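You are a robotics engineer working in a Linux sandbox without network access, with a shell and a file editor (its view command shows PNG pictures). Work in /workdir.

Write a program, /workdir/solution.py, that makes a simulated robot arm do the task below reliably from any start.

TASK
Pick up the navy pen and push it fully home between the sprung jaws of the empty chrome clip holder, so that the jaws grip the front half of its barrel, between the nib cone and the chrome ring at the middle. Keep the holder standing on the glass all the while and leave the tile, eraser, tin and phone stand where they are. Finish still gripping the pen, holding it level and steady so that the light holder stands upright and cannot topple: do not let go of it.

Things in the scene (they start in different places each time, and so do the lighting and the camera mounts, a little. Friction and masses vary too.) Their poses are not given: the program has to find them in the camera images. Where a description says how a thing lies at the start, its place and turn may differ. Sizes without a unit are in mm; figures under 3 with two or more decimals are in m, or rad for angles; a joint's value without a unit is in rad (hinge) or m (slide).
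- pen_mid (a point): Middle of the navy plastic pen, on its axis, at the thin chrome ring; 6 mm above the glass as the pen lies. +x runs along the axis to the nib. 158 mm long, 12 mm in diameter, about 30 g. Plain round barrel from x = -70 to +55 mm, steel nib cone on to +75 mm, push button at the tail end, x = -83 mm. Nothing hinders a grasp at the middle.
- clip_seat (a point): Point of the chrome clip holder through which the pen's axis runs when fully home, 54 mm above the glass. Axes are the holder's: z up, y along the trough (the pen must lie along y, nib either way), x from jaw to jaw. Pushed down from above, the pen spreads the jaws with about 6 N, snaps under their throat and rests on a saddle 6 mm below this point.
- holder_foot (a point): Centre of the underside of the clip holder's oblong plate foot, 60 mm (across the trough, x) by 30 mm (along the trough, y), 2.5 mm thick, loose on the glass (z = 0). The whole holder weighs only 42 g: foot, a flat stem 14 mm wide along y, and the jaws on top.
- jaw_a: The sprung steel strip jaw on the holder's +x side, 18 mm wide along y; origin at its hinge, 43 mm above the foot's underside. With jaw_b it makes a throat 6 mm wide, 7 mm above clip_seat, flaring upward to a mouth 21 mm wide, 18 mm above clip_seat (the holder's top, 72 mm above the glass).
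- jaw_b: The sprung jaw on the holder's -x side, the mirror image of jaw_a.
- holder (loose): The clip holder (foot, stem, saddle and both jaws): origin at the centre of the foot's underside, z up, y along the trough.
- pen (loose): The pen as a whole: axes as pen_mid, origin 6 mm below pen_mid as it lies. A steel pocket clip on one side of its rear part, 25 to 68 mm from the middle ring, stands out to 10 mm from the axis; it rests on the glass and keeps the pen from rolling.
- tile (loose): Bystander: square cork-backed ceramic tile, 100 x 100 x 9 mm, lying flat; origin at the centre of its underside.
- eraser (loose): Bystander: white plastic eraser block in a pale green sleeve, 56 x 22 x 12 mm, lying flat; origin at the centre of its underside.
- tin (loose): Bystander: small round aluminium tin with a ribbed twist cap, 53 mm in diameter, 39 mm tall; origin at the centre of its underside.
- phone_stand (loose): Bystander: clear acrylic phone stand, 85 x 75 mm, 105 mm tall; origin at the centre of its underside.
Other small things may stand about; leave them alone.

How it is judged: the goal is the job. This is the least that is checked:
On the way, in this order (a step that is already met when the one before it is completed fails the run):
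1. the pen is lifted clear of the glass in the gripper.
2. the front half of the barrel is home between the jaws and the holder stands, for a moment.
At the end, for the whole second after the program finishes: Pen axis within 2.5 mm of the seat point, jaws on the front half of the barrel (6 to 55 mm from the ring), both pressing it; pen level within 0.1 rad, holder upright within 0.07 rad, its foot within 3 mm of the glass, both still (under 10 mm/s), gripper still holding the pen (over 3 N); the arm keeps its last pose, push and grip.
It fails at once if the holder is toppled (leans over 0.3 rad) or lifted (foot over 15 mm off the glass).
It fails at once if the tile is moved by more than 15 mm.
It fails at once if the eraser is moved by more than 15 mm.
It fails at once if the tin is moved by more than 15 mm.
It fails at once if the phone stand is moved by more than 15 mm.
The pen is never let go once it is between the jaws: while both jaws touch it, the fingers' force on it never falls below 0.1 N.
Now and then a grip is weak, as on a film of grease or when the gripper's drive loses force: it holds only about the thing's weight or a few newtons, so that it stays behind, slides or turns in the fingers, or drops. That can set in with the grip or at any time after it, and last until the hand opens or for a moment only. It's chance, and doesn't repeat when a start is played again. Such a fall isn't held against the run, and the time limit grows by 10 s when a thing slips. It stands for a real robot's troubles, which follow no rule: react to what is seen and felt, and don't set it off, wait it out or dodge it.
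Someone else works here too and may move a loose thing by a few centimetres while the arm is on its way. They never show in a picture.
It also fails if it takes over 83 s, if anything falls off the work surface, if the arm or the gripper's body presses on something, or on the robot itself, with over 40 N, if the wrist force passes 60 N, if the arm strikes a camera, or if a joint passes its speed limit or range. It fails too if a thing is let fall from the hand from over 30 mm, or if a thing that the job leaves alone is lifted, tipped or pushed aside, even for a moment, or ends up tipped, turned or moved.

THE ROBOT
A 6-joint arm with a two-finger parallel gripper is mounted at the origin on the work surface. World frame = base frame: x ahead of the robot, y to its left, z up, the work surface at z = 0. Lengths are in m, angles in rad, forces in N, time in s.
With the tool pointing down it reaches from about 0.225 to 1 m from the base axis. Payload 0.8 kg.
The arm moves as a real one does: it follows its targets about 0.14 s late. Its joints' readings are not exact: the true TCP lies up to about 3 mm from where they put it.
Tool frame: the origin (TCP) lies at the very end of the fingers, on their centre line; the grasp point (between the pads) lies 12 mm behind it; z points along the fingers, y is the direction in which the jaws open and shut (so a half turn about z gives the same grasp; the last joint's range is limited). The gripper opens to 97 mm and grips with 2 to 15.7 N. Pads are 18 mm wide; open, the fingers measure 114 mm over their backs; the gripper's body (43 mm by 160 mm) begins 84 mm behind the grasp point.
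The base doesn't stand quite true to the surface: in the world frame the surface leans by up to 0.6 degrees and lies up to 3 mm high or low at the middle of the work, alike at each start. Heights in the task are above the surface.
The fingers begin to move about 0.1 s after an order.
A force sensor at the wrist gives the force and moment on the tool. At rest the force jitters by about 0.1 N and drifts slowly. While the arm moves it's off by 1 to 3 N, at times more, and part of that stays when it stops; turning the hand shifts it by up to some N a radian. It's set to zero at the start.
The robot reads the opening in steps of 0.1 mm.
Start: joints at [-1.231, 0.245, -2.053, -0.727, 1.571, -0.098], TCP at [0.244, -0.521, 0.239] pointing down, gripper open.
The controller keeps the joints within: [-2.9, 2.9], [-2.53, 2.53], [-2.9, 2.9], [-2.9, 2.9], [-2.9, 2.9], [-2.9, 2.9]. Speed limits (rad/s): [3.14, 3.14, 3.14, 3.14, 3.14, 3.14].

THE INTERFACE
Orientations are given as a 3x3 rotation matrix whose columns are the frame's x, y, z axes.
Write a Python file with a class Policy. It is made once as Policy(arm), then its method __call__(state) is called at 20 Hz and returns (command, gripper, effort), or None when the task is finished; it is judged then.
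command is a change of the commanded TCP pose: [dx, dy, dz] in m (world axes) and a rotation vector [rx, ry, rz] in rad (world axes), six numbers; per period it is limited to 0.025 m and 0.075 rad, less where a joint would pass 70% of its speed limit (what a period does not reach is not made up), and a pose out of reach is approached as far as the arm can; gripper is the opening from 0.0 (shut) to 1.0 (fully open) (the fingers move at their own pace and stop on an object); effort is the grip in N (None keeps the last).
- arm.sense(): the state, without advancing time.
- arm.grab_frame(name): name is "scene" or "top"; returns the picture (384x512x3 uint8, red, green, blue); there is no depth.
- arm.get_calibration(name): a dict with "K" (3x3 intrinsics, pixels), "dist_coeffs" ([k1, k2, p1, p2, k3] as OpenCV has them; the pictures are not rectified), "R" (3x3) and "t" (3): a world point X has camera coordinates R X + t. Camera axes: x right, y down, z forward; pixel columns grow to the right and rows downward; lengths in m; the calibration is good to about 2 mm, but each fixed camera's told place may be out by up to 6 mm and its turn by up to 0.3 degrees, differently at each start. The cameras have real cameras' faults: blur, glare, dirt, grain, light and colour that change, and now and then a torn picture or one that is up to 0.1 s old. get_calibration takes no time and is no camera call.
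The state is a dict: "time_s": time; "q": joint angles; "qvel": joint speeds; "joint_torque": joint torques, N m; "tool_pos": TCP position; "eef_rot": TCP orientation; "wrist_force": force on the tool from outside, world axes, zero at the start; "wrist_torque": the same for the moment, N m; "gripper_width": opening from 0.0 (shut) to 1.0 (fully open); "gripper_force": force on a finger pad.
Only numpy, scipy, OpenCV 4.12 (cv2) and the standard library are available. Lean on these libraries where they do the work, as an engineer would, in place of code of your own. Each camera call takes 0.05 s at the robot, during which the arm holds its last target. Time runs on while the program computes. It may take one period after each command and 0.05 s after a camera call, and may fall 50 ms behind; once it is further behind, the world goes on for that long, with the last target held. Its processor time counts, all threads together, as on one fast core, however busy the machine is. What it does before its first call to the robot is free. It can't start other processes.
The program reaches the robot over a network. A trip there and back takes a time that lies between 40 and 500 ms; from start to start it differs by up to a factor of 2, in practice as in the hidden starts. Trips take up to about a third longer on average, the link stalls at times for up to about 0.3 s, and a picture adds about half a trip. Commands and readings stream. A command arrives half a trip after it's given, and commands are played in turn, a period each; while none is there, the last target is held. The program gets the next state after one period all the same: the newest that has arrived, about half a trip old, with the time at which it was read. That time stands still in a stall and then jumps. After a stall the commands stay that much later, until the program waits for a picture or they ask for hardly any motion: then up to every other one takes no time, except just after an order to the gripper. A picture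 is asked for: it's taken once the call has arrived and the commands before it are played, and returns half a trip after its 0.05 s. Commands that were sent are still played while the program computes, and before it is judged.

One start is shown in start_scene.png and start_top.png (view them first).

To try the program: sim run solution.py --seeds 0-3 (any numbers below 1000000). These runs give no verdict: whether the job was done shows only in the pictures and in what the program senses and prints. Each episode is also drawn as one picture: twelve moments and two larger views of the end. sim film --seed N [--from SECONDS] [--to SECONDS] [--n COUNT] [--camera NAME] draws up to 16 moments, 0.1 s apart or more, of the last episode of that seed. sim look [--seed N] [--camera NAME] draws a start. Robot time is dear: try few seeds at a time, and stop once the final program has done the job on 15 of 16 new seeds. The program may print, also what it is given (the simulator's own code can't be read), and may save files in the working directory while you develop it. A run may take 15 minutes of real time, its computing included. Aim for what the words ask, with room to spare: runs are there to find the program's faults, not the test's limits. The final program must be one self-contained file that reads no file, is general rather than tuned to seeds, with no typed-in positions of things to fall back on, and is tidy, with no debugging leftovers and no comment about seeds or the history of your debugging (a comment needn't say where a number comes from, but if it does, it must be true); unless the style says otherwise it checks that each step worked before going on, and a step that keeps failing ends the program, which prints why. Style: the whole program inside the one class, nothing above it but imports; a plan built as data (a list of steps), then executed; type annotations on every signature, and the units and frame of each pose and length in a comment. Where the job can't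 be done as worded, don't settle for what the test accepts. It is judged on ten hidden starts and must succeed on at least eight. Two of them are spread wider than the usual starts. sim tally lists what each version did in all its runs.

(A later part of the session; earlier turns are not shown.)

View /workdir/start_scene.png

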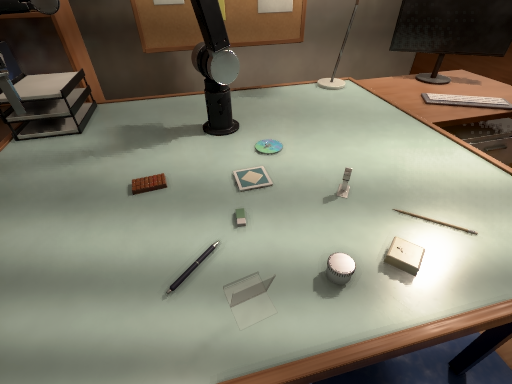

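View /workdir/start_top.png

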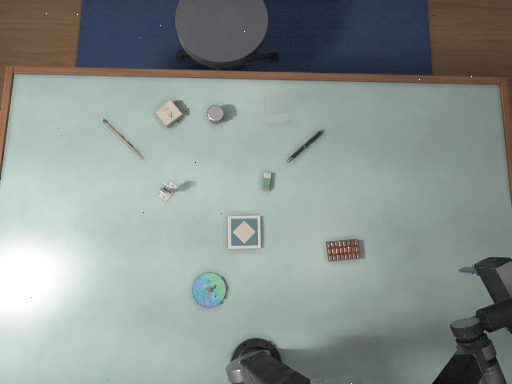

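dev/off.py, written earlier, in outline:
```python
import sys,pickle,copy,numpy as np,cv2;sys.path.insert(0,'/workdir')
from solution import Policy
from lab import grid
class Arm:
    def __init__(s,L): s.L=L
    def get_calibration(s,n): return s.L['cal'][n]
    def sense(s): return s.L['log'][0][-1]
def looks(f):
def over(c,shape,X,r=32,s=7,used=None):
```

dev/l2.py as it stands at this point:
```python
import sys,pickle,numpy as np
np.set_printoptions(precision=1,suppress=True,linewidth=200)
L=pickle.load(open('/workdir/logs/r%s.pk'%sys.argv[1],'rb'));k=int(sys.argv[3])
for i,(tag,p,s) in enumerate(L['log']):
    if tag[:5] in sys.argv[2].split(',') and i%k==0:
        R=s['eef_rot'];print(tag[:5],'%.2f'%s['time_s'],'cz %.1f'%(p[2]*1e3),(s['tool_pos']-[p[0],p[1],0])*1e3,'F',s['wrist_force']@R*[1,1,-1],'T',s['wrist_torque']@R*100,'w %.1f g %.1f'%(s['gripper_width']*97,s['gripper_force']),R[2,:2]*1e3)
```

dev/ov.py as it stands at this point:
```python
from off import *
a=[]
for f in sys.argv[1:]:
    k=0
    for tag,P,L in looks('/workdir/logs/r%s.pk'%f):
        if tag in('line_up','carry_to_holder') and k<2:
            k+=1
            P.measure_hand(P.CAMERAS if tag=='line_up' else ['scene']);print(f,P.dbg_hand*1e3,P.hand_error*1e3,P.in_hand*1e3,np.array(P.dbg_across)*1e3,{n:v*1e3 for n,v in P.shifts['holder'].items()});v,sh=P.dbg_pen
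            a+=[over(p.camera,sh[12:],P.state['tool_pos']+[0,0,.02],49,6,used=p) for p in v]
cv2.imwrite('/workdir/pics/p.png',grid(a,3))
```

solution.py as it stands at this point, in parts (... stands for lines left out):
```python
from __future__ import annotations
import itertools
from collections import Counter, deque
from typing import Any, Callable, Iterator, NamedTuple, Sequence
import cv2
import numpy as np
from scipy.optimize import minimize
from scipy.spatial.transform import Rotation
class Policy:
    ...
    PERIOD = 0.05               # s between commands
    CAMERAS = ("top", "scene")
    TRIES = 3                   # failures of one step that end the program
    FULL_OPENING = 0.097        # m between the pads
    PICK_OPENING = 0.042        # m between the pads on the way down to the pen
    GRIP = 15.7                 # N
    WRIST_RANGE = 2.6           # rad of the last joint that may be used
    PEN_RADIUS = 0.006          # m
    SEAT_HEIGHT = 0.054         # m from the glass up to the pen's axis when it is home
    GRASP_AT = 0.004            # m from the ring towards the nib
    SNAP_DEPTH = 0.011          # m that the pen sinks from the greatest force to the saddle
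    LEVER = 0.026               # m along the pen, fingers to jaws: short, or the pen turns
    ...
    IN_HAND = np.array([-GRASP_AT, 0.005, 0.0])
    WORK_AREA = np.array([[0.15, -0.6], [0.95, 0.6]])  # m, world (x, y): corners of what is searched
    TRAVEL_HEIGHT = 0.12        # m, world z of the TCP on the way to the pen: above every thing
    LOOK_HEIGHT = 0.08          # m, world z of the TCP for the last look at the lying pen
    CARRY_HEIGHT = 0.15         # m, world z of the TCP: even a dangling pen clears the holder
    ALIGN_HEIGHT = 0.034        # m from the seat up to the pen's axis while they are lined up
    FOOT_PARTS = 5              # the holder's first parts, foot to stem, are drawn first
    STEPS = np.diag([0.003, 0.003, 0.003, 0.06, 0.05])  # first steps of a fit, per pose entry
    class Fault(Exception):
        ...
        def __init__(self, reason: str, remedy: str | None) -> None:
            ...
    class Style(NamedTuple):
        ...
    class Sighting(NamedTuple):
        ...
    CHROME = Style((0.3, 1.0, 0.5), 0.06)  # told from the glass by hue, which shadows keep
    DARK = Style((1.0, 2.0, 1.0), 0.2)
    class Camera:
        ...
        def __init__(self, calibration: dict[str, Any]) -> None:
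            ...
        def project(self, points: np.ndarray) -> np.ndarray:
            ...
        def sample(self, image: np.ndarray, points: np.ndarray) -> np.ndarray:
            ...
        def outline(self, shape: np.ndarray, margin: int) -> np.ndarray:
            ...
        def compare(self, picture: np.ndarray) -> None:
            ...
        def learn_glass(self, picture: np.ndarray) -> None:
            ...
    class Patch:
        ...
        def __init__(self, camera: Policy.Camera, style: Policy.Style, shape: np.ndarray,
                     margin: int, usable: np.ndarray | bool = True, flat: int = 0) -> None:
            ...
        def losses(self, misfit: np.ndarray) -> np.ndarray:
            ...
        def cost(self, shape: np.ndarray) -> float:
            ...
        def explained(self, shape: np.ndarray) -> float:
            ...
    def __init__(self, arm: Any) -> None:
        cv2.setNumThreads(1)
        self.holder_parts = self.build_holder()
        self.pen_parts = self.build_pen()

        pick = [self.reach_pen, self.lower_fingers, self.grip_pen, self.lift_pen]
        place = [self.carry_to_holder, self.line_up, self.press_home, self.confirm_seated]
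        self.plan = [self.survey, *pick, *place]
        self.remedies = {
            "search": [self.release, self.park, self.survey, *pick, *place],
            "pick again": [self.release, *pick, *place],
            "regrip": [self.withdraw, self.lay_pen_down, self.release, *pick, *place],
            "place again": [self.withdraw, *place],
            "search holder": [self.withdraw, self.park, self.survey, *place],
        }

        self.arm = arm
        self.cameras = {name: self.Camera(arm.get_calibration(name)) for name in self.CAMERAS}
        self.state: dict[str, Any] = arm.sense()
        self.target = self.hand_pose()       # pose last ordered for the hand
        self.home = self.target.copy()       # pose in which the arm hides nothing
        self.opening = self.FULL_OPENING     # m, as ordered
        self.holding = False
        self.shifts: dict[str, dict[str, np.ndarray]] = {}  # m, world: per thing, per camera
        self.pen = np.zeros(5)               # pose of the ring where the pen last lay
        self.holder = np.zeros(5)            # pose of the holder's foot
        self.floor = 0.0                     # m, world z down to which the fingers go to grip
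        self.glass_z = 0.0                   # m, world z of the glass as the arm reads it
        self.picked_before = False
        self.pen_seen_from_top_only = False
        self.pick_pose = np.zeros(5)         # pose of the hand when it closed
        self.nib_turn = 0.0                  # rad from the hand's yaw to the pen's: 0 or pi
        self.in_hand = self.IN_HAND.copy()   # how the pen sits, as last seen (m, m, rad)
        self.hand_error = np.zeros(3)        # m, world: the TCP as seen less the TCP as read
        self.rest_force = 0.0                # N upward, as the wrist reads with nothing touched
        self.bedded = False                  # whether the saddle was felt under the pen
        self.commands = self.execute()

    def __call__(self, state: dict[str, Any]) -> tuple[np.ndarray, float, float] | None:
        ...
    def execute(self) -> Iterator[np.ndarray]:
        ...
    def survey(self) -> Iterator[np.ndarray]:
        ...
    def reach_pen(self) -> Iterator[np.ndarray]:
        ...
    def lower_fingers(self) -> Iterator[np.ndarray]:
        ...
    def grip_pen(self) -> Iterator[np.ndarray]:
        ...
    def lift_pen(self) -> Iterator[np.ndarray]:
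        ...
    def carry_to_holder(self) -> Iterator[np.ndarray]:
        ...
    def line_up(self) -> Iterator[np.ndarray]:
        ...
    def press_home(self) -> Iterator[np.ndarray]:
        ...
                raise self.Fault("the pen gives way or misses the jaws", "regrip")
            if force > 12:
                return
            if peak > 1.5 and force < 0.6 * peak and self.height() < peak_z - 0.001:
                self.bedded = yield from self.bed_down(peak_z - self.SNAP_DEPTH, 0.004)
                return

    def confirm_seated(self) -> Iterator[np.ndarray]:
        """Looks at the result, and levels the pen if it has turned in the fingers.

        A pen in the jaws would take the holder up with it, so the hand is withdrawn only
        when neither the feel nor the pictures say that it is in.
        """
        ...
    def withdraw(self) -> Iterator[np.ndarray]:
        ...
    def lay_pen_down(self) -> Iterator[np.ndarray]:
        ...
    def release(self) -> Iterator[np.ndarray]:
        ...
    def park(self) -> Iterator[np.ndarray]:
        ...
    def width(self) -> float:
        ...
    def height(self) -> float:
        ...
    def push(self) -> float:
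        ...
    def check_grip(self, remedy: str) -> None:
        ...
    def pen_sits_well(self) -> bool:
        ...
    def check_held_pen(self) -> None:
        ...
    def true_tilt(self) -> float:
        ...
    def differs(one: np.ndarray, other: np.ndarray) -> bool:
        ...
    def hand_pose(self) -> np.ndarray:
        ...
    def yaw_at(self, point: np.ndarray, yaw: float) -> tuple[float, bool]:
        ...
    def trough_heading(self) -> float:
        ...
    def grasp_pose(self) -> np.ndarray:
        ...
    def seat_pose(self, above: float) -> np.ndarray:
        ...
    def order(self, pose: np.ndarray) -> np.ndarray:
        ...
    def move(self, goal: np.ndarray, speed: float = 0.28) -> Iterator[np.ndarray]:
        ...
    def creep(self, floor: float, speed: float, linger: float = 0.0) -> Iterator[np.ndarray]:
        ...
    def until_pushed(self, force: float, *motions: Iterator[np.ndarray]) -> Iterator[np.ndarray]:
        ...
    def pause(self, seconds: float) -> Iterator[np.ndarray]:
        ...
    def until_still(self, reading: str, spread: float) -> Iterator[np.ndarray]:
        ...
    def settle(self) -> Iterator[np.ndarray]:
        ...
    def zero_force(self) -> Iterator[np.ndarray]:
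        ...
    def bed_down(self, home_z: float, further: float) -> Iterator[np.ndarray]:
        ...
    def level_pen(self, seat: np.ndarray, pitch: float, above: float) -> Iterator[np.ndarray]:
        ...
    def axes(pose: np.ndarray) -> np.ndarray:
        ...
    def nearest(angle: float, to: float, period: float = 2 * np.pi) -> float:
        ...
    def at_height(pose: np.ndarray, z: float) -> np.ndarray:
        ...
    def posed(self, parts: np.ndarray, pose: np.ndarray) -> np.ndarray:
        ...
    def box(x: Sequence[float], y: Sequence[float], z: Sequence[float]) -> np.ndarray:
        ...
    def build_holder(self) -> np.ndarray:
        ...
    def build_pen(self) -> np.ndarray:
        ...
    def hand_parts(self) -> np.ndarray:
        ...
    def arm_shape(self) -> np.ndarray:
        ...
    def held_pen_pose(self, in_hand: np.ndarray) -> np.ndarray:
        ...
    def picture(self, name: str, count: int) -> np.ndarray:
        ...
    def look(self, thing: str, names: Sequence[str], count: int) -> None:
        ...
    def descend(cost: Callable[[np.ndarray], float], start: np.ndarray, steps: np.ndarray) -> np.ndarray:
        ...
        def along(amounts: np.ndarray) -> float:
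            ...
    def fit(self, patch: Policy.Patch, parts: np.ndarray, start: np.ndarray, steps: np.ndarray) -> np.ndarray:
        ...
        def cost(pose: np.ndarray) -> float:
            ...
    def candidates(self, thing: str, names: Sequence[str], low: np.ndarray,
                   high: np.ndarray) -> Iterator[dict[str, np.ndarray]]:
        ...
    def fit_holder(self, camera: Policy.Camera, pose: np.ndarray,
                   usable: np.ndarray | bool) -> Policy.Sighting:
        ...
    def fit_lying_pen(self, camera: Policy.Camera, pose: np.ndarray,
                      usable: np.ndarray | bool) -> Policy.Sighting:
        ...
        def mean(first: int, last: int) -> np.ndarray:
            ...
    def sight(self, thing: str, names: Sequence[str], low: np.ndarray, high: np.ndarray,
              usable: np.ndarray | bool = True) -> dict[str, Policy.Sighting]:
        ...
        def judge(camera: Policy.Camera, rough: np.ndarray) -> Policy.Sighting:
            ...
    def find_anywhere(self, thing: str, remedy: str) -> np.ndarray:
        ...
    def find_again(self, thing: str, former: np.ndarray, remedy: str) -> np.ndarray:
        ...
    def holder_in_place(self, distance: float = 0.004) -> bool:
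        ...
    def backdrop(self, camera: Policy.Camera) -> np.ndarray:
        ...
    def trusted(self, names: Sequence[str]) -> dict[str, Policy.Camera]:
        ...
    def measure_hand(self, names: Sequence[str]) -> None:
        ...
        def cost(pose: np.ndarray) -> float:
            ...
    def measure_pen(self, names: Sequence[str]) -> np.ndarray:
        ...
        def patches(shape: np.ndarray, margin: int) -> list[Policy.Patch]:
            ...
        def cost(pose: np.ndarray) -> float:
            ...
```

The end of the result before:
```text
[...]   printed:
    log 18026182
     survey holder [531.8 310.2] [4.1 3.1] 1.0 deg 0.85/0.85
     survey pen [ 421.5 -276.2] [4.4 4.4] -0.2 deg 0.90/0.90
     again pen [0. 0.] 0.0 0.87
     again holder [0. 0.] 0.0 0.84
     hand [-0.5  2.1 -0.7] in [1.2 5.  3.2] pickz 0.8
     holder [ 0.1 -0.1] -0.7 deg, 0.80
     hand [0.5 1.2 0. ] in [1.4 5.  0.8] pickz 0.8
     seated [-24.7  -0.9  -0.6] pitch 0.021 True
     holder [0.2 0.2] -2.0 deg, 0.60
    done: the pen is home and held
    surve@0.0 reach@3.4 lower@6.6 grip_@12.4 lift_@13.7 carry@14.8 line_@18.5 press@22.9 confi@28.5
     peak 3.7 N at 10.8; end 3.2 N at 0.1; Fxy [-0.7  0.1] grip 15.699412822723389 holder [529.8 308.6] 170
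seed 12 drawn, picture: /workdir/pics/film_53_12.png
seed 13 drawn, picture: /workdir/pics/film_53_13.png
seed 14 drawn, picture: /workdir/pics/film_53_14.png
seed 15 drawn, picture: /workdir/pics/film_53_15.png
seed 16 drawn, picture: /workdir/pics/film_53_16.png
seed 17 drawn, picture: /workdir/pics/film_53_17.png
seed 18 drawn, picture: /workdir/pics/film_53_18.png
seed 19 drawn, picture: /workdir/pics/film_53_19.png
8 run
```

```bash
cd /workdir/dev; python3 l2.py 17971272 grip_ 2 | sed -n 5,14p; python3 l2.py 17971272 press,confi 4 | tail -52; cat > ov2.py <<'E'
from off import *
a=[]
op=Policy.Patch.cost;last={}
def cost(s,sh): last[id(s.camera)]=(s,sh);return op(s,sh)
Policy.Patch.cost=cost
for f in sys.argv[1:]:
    for tag,P,L in looks('/workdir/logs/r%s.pk'%f):
        if tag=='confirm_seated':
            pen=P.measure_pen(P.CAMERAS);print(f,(pen[:3]-P.holder[:3]-[0,0,.054])@P.axes(pen)*1e3,(pen-P.held_pen_pose(P.in_hand))*1e3)
            for p,sh in last.values(): a+=[over(p.camera,sh[:0],P.state['tool_pos'],32,7),over(p.camera,np.vstack([sh[:12],sh[-8:]]),P.state['tool_pos'],32,7,used=p)]
            last.clear()
cv2.imwrite('/workdir/pics/p.png',grid(a,4))
E
python3 ov2.py 17971272 17971266
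```

View /workdir/pics/p.png

```text
grip_ 18.78 cz 0.0 [ 0.1 -0.5  0.8] F [0.4 0.2 0.2] T [-0.1 -1.3  0.4] w 42.1 g 0.0 [2.1 0.1]
grip_ 18.87 cz 0.0 [ 0.1 -0.5  0.8] F [0.5 0.2 0.4] T [-0.9 -2.6 -1.2] w 38.7 g 0.0 [2.1 0.1]
grip_ 18.97 cz 0.0 [ 0.1 -0.5  0.8] F [0.5 0.1 0.3] T [-1.2 -0.9 -1.5] w 35.4 g 0.0 [2.1 0.1]
grip_ 19.07 cz 0.0 [ 0.1 -0.5  0.8] F [0.4 0.2 0.3] T [ 1.1 -0.  -0.7] w 30.0 g 0.0 [2.1 0.1]
grip_ 19.19 cz 0.0 [ 0.1 -0.5  0.8] F [0.3 0.1 0.2] T [ 0.1 -0.7 -0.7] w 22.9 g 0.0 [2.1 0.1]
grip_ 19.29 cz 0.0 [ 0.1 -0.5  0.8] F [0.4 0.2 0.3] T [ 0.  -2.   0.4] w 16.9 g 0.0 [2.1 0.1]
grip_ 19.37 cz 0.0 [ 0.1 -0.6  0.8] F [0.4 0.5 0.3] T [-3.6 -0.3 -0.8] w 12.1 g 0.0 [2.1 0.2]
grip_ 19.47 cz 0.0 [ 0.1 -0.6  0.8] F [0.4 0.1 0.1] T [-0.2 -0.6  0.5] w 11.6 g 15.7 [2.1 0.2]
grip_ 28.74 cz 0.0 [ 0.1 -0.5  0.8] F [0.6 0.3 0.4] T [-0.6 -1.7 -0.2] w 42.1 g 0.0 [ 2.  -0.2]
grip_ 28.88 cz 0.0 [ 0.2 -0.5  0.8] F [0.6 0.2 0.4] T [-0.1 -1.  -0.8] w 42.1 g 0.0 [ 2.1 -0.2]
press 41.37 cz 80.8 [-0.1 -0.2 83.7] F [-0.7  0.9 -0.6] T [ 0.1 -1.8 -4. ] w 11.6 g 15.7 [ 2.4 -0.6]
press 41.58 cz 73.9 [-0.2  0.2 83.7] F [-0.6  1.1 -0.6] T [-0.2 -1.  -3.4] w 11.6 g 15.7 [ 2.4 -0.6]
press 41.74 cz 71.3 [-0.2  0.4 83.8] F [-0.6  1.1 -0.6] T [ 1.1  0.5 -3.1] w 11.6 g 15.7 [ 2.2 -0.3]
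press 41.96 cz 71.3 [-0.1  0.4 79.8] F [-1.   1.6 -0. ] T [ 0.7  0.2 -3.9] w 11.6 g 15.7 [2.  0.1]
press 42.17 cz 71.3 [-0.4  0.4 73.7] F [-0.7  1.2 -0.9] T [-0.  -2.3 -4. ] w 11.6 g 15.7 [ 2.4 -0.8]
press 42.36 cz 71.3 [-0.2  0.4 72. ] F [-0.6  1.2 -0.3] T [-0.4 -3.6 -3.4] w 11.6 g 15.7 [ 2.3 -0.5]
press 42.56 cz 71.0 [-0.1  0.4 72.1] F [-0.9  1.1 -0.4] T [-0.2 -1.1 -2.8] w 11.6 g 15.7 [ 2.1 -0.1]
press 42.75 cz 69.8 [-0.1  0.4 72.1] F [-0.5  1.  -0.4] T [-0.4 -1.9 -2.2] w 11.6 g 15.7 [ 2.1 -0. ]
press 42.88 cz 68.6 [ 0.  -0.  72.1] F [-0.8  1.1 -0.2] T [-0.9 -0.1 -3.1] w 11.6 g 15.7 [2.3 0.1]
press 43.14 cz 67.4 [ 0.3 -0.4 72.2] F [-0.9  1.2 -0.2] T [ 0.5 -1.2 -3.4] w 11.6 g 15.7 [1.9 0.9]
press 43.38 cz 66.2 [ 0.3 -0.4 70.5] F [-0.8  0.7 -0.7] T [-0.5 -1.4 -2.2] w 11.6 g 15.7 [2.2 0.3]
press 43.58 cz 65.0 [ 0.5 -0.4 69.5] F [-0.8  1.3 -0.4] T [-0.6 -0.3 -2.7] w 11.6 g 15.7 [2.1 0.6]
press 43.75 cz 63.8 [-0.1 -0.5 68.1] F [-0.7  1.3 -0.6] T [ 2.2 -1.1 -4.9] w 11.6 g 15.7 [ 2.6 -0.3]
press 43.97 cz 62.6 [-0.  -0.5 67. ] F [-0.8  1.  -0.3] T [ 0.1 -0.4 -2.8] w 11.6 g 15.7 [ 2.4 -0.1]
press 44.17 cz 61.4 [ 0.1 -0.5 65.9] F [-0.8  1.1 -0.3] T [ 0.4 -1.5 -2.7] w 11.6 g 15.7 [2.4 0.1]
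press 44.36 cz 60.2 [ 0.2 -0.5 64.9] F [-0.8  0.5 -0.4] T [ 0.4 -0.5 -0.7] w 11.6 g 15.7 [2.3 0.2]
press 44.58 cz 59.0 [ 0.4 -0.4 63.6] F [-0.8  0.7 -0.2] T [-0.3 -1.2 -1.8] w 11.6 g 15.7 [2.2 0.4]
press 44.73 cz 58.1 [ 0.6 -0.4 63. ] F [-0.8  0.7  1.3] T [ 2.4 -1.6 -2.5] w 11.6 g 15.7 [1.7 1.3]
press 44.97 cz 56.9 [ 0.8 -0.4 61.8] F [-0.5  0.6  1.8] T [ 1.5 -4.8 -2. ] w 11.6 g 15.7 [1.5 1.6]
press 45.12 cz 56.0 [ 0.5 -0.4 60.7] F [-1.3  1.   3. ] T [ -2.8 -12.   -3.3] w 11.6 g 15.7 [1.6 1.3]
press 45.36 cz 54.8 [ 0.  -0.5 58.7] F [-0.9  1.6  1.8] T [-5.6 -6.7 -4.4] w 11.6 g 15.7 [ 2.4 -0.2]
press 45.57 cz 52.4 [-0.3 -0.6 57.2] F [-1.1  1.4  1.2] T [-4.2 -5.3 -3.8] w 11.6 g 15.7 [ 2.8 -1. ]
press 45.77 cz 50.0 [-0.3 -0.6 56.2] F [-1.5  1.2  0.1] T [-3.2 -2.1 -4.3] w 11.6 g 15.7 [ 2.8 -0.9]
press 45.98 cz 49.2 [-0.2 -0.5 54.9] F [-1.3  0.9 -0.6] T [-0.5 -1.5 -2.8] w 11.6 g 15.7 [ 2.8 -0.8]
press 46.13 cz 49.2 [-0.  -0.5 53.2] F [-1.1  1.3 -0.9] T [ 0.5 -1.3 -4.5] w 11.6 g 15.7 [ 2.6 -0.4]
press 46.38 cz 49.1 [ 0.2 -0.6 50.5] F [-1.   1.4 -0.7] T [ 1.1 -0.5 -1.7] w 11.6 g 15.7 [ 2.1 -0.2]
press 46.58 cz 48.8 [ 0.3 -0.5 50.1] F [-0.9  1.2 -0.5] T [ 0.8 -1.4 -2.5] w 11.6 g 15.7 [2. 0.]
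press 46.69 cz 48.5 [ 0.3 -0.5 50.1] F [-0.9  1.2 -0.3] T [-1.  -3.3 -4. ] w 11.6 g 15.7 [1.9 0.1]
press 46.94 cz 48.2 [-0.1 -0.6 49.9] F [-1.   1.3 -0.2] T [-0.2 -2.  -3.2] w 11.6 g 15.7 [ 2.1 -0.3]
press 47.11 cz 47.9 [-0.1 -0.6 49.7] F [-1.2  1.   0.3] T [-0.9 -0.8 -2.9] w 11.6 g 15.7 [1.9 0. ]
confi 47.36 cz 48.9 [ 0.  -0.6 49.3] F [-0.5  0.7  2.7] T [ 6.4 -2.3 -2. ] w 11.6 g 15.7 [1.8 0.3]
confi 47.55 cz 48.9 [ 0.1 -0.6 49.2] F [-0.5  0.5  4.1] T [ 9.2 -1.2 -1.3] w 11.6 g 15.7 [1.6 0.6]
confi 47.73 cz 48.9 [ 0.2 -0.6 49.1] F [-0.6  0.5  4.7] T [ 8.4 -0.1 -1.3] w 11.6 g 15.7 [1.6 0.6]
confi 51.84 cz 50.0 [ 0.  -0.6 49. ] F [-1.1  1.7  5.5] T [-14.  -12.6  -4.6] w 11.6 g 15.7 [ 1.9 -0. ]
confi 52.02 cz 53.0 [ 0.  -0.6 49. ] F [-1.1  1.6  5.5] T [-14.  -14.5  -2.9] w 11.6 g 15.7 [ 1.9 -0. ]
confi 52.23 cz 52.7 [ 0.1 -0.6 49. ] F [-1.   1.6  5.6] T [-13.5 -13.8  -3.6] w 11.6 g 15.7 [ 1.9 -0. ]
confi 52.41 cz 52.0 [-0.3 -0.6 48.8] F [-1.2  1.8  7.5] T [-20.  -20.4  -6.9] w 11.6 g 15.7 [ 2.7 -1.8]
confi 52.63 cz 51.1 [-1.5 -0.8 49. ] F [-1.7  1.7  3.8] T [ -9.5 -13.2  -3.2] w 11.6 g 15.7 [ 5.2 -6.9]
confi 52.84 cz 50.2 [-2.9 -0.3 49.7] F [-0.5  1.6 -0.1] T [-1.4 -6.  -1.9] w 11.6 g 15.7 [17.5 -8.1]
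confi 53.00 cz 49.6 [-2.5 -0.5 50.5] F [-0.5  1.4 -0.2] T [ 2.2 -4.3 -3.1] w 11.6 g 15.7 [34.6 -5.8]
confi 53.23 cz 49.6 [-0.3 -0.5 51.3] F [-0.5  0.6  0.2] T [ 2.5 -5.1 -3.1] w 11.6 g 15.7 [64.7 -1.2]
confi 53.40 cz 49.6 [ 0.6 -0.5 51.5] F [-0.   0.5  2.6] T [ 6.7 -6.2 -1.3] w 11.6 g 15.7 [85.3  1. ]
confi 53.64 cz 49.6 [ 0.9 -0.4 51.4] F [0.3 0.9 4.2] T [ 3.6 -1.2 -4.2] w 11.6 g 15.7 [104.3   2.2]
confi 53.81 cz 49.6 [ 0.8 -0.3 51.3] F [0.2 1.4 4. ] T [-6.1 -4.6 -4.1] w 11.6 g 15.7 [107.1   2.1]
confi 54.03 cz 48.6 [ 0.7 -0.3 51.3] F [-0.   1.7  4.2] T [-6.7 -3.1 -4.5] w 11.6 g 15.7 [107.5   1.9]
confi 54.23 cz 48.6 [ 0.7 -0.3 51.3] F [0.3 1.7 3.8] T [-6.8 -2.6 -4.9] w 11.6 g 15.7 [107.6   1.7]
confi 54.42 cz 50.7 [ 0.7 -0.3 51.3] F [0.1 1.8 3.9] T [-8.6 -2.  -5.5] w 11.6 g 15.7 [107.6   1.7]
confi 54.62 cz 50.7 [ 0.7 -0.3 51.3] F [0.3 1.8 4.1] T [-8.3 -1.7 -4.2] w 11.6 g 15.7 [107.6   1.7]
confi 54.82 cz 50.7 [ 0.7 -0.4 51.1] F [0.4 1.2 3.9] T [-2.2  2.5 -4. ] w 11.6 g 15.7 [107.5   1.9]
confi 55.01 cz 50.7 [ 0.7 -0.4 51.1] F [0.3 1.1 3.9] T [-2.9 -1.1 -3.2] w 11.6 g 15.7 [107.6   1.7]
17971272 [-30.1  -2.3   4.2] [ -3.9   1.8   1.    1.4 106.4]
17971272 [-28.   -1.3   1.2] [-1.4  0.6 -0.4  6.2 87. ]
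17971266 [-20.   -3.8  -4.5] [ -5.7  -7.7  -3.1  -0.9 -24.6]
```

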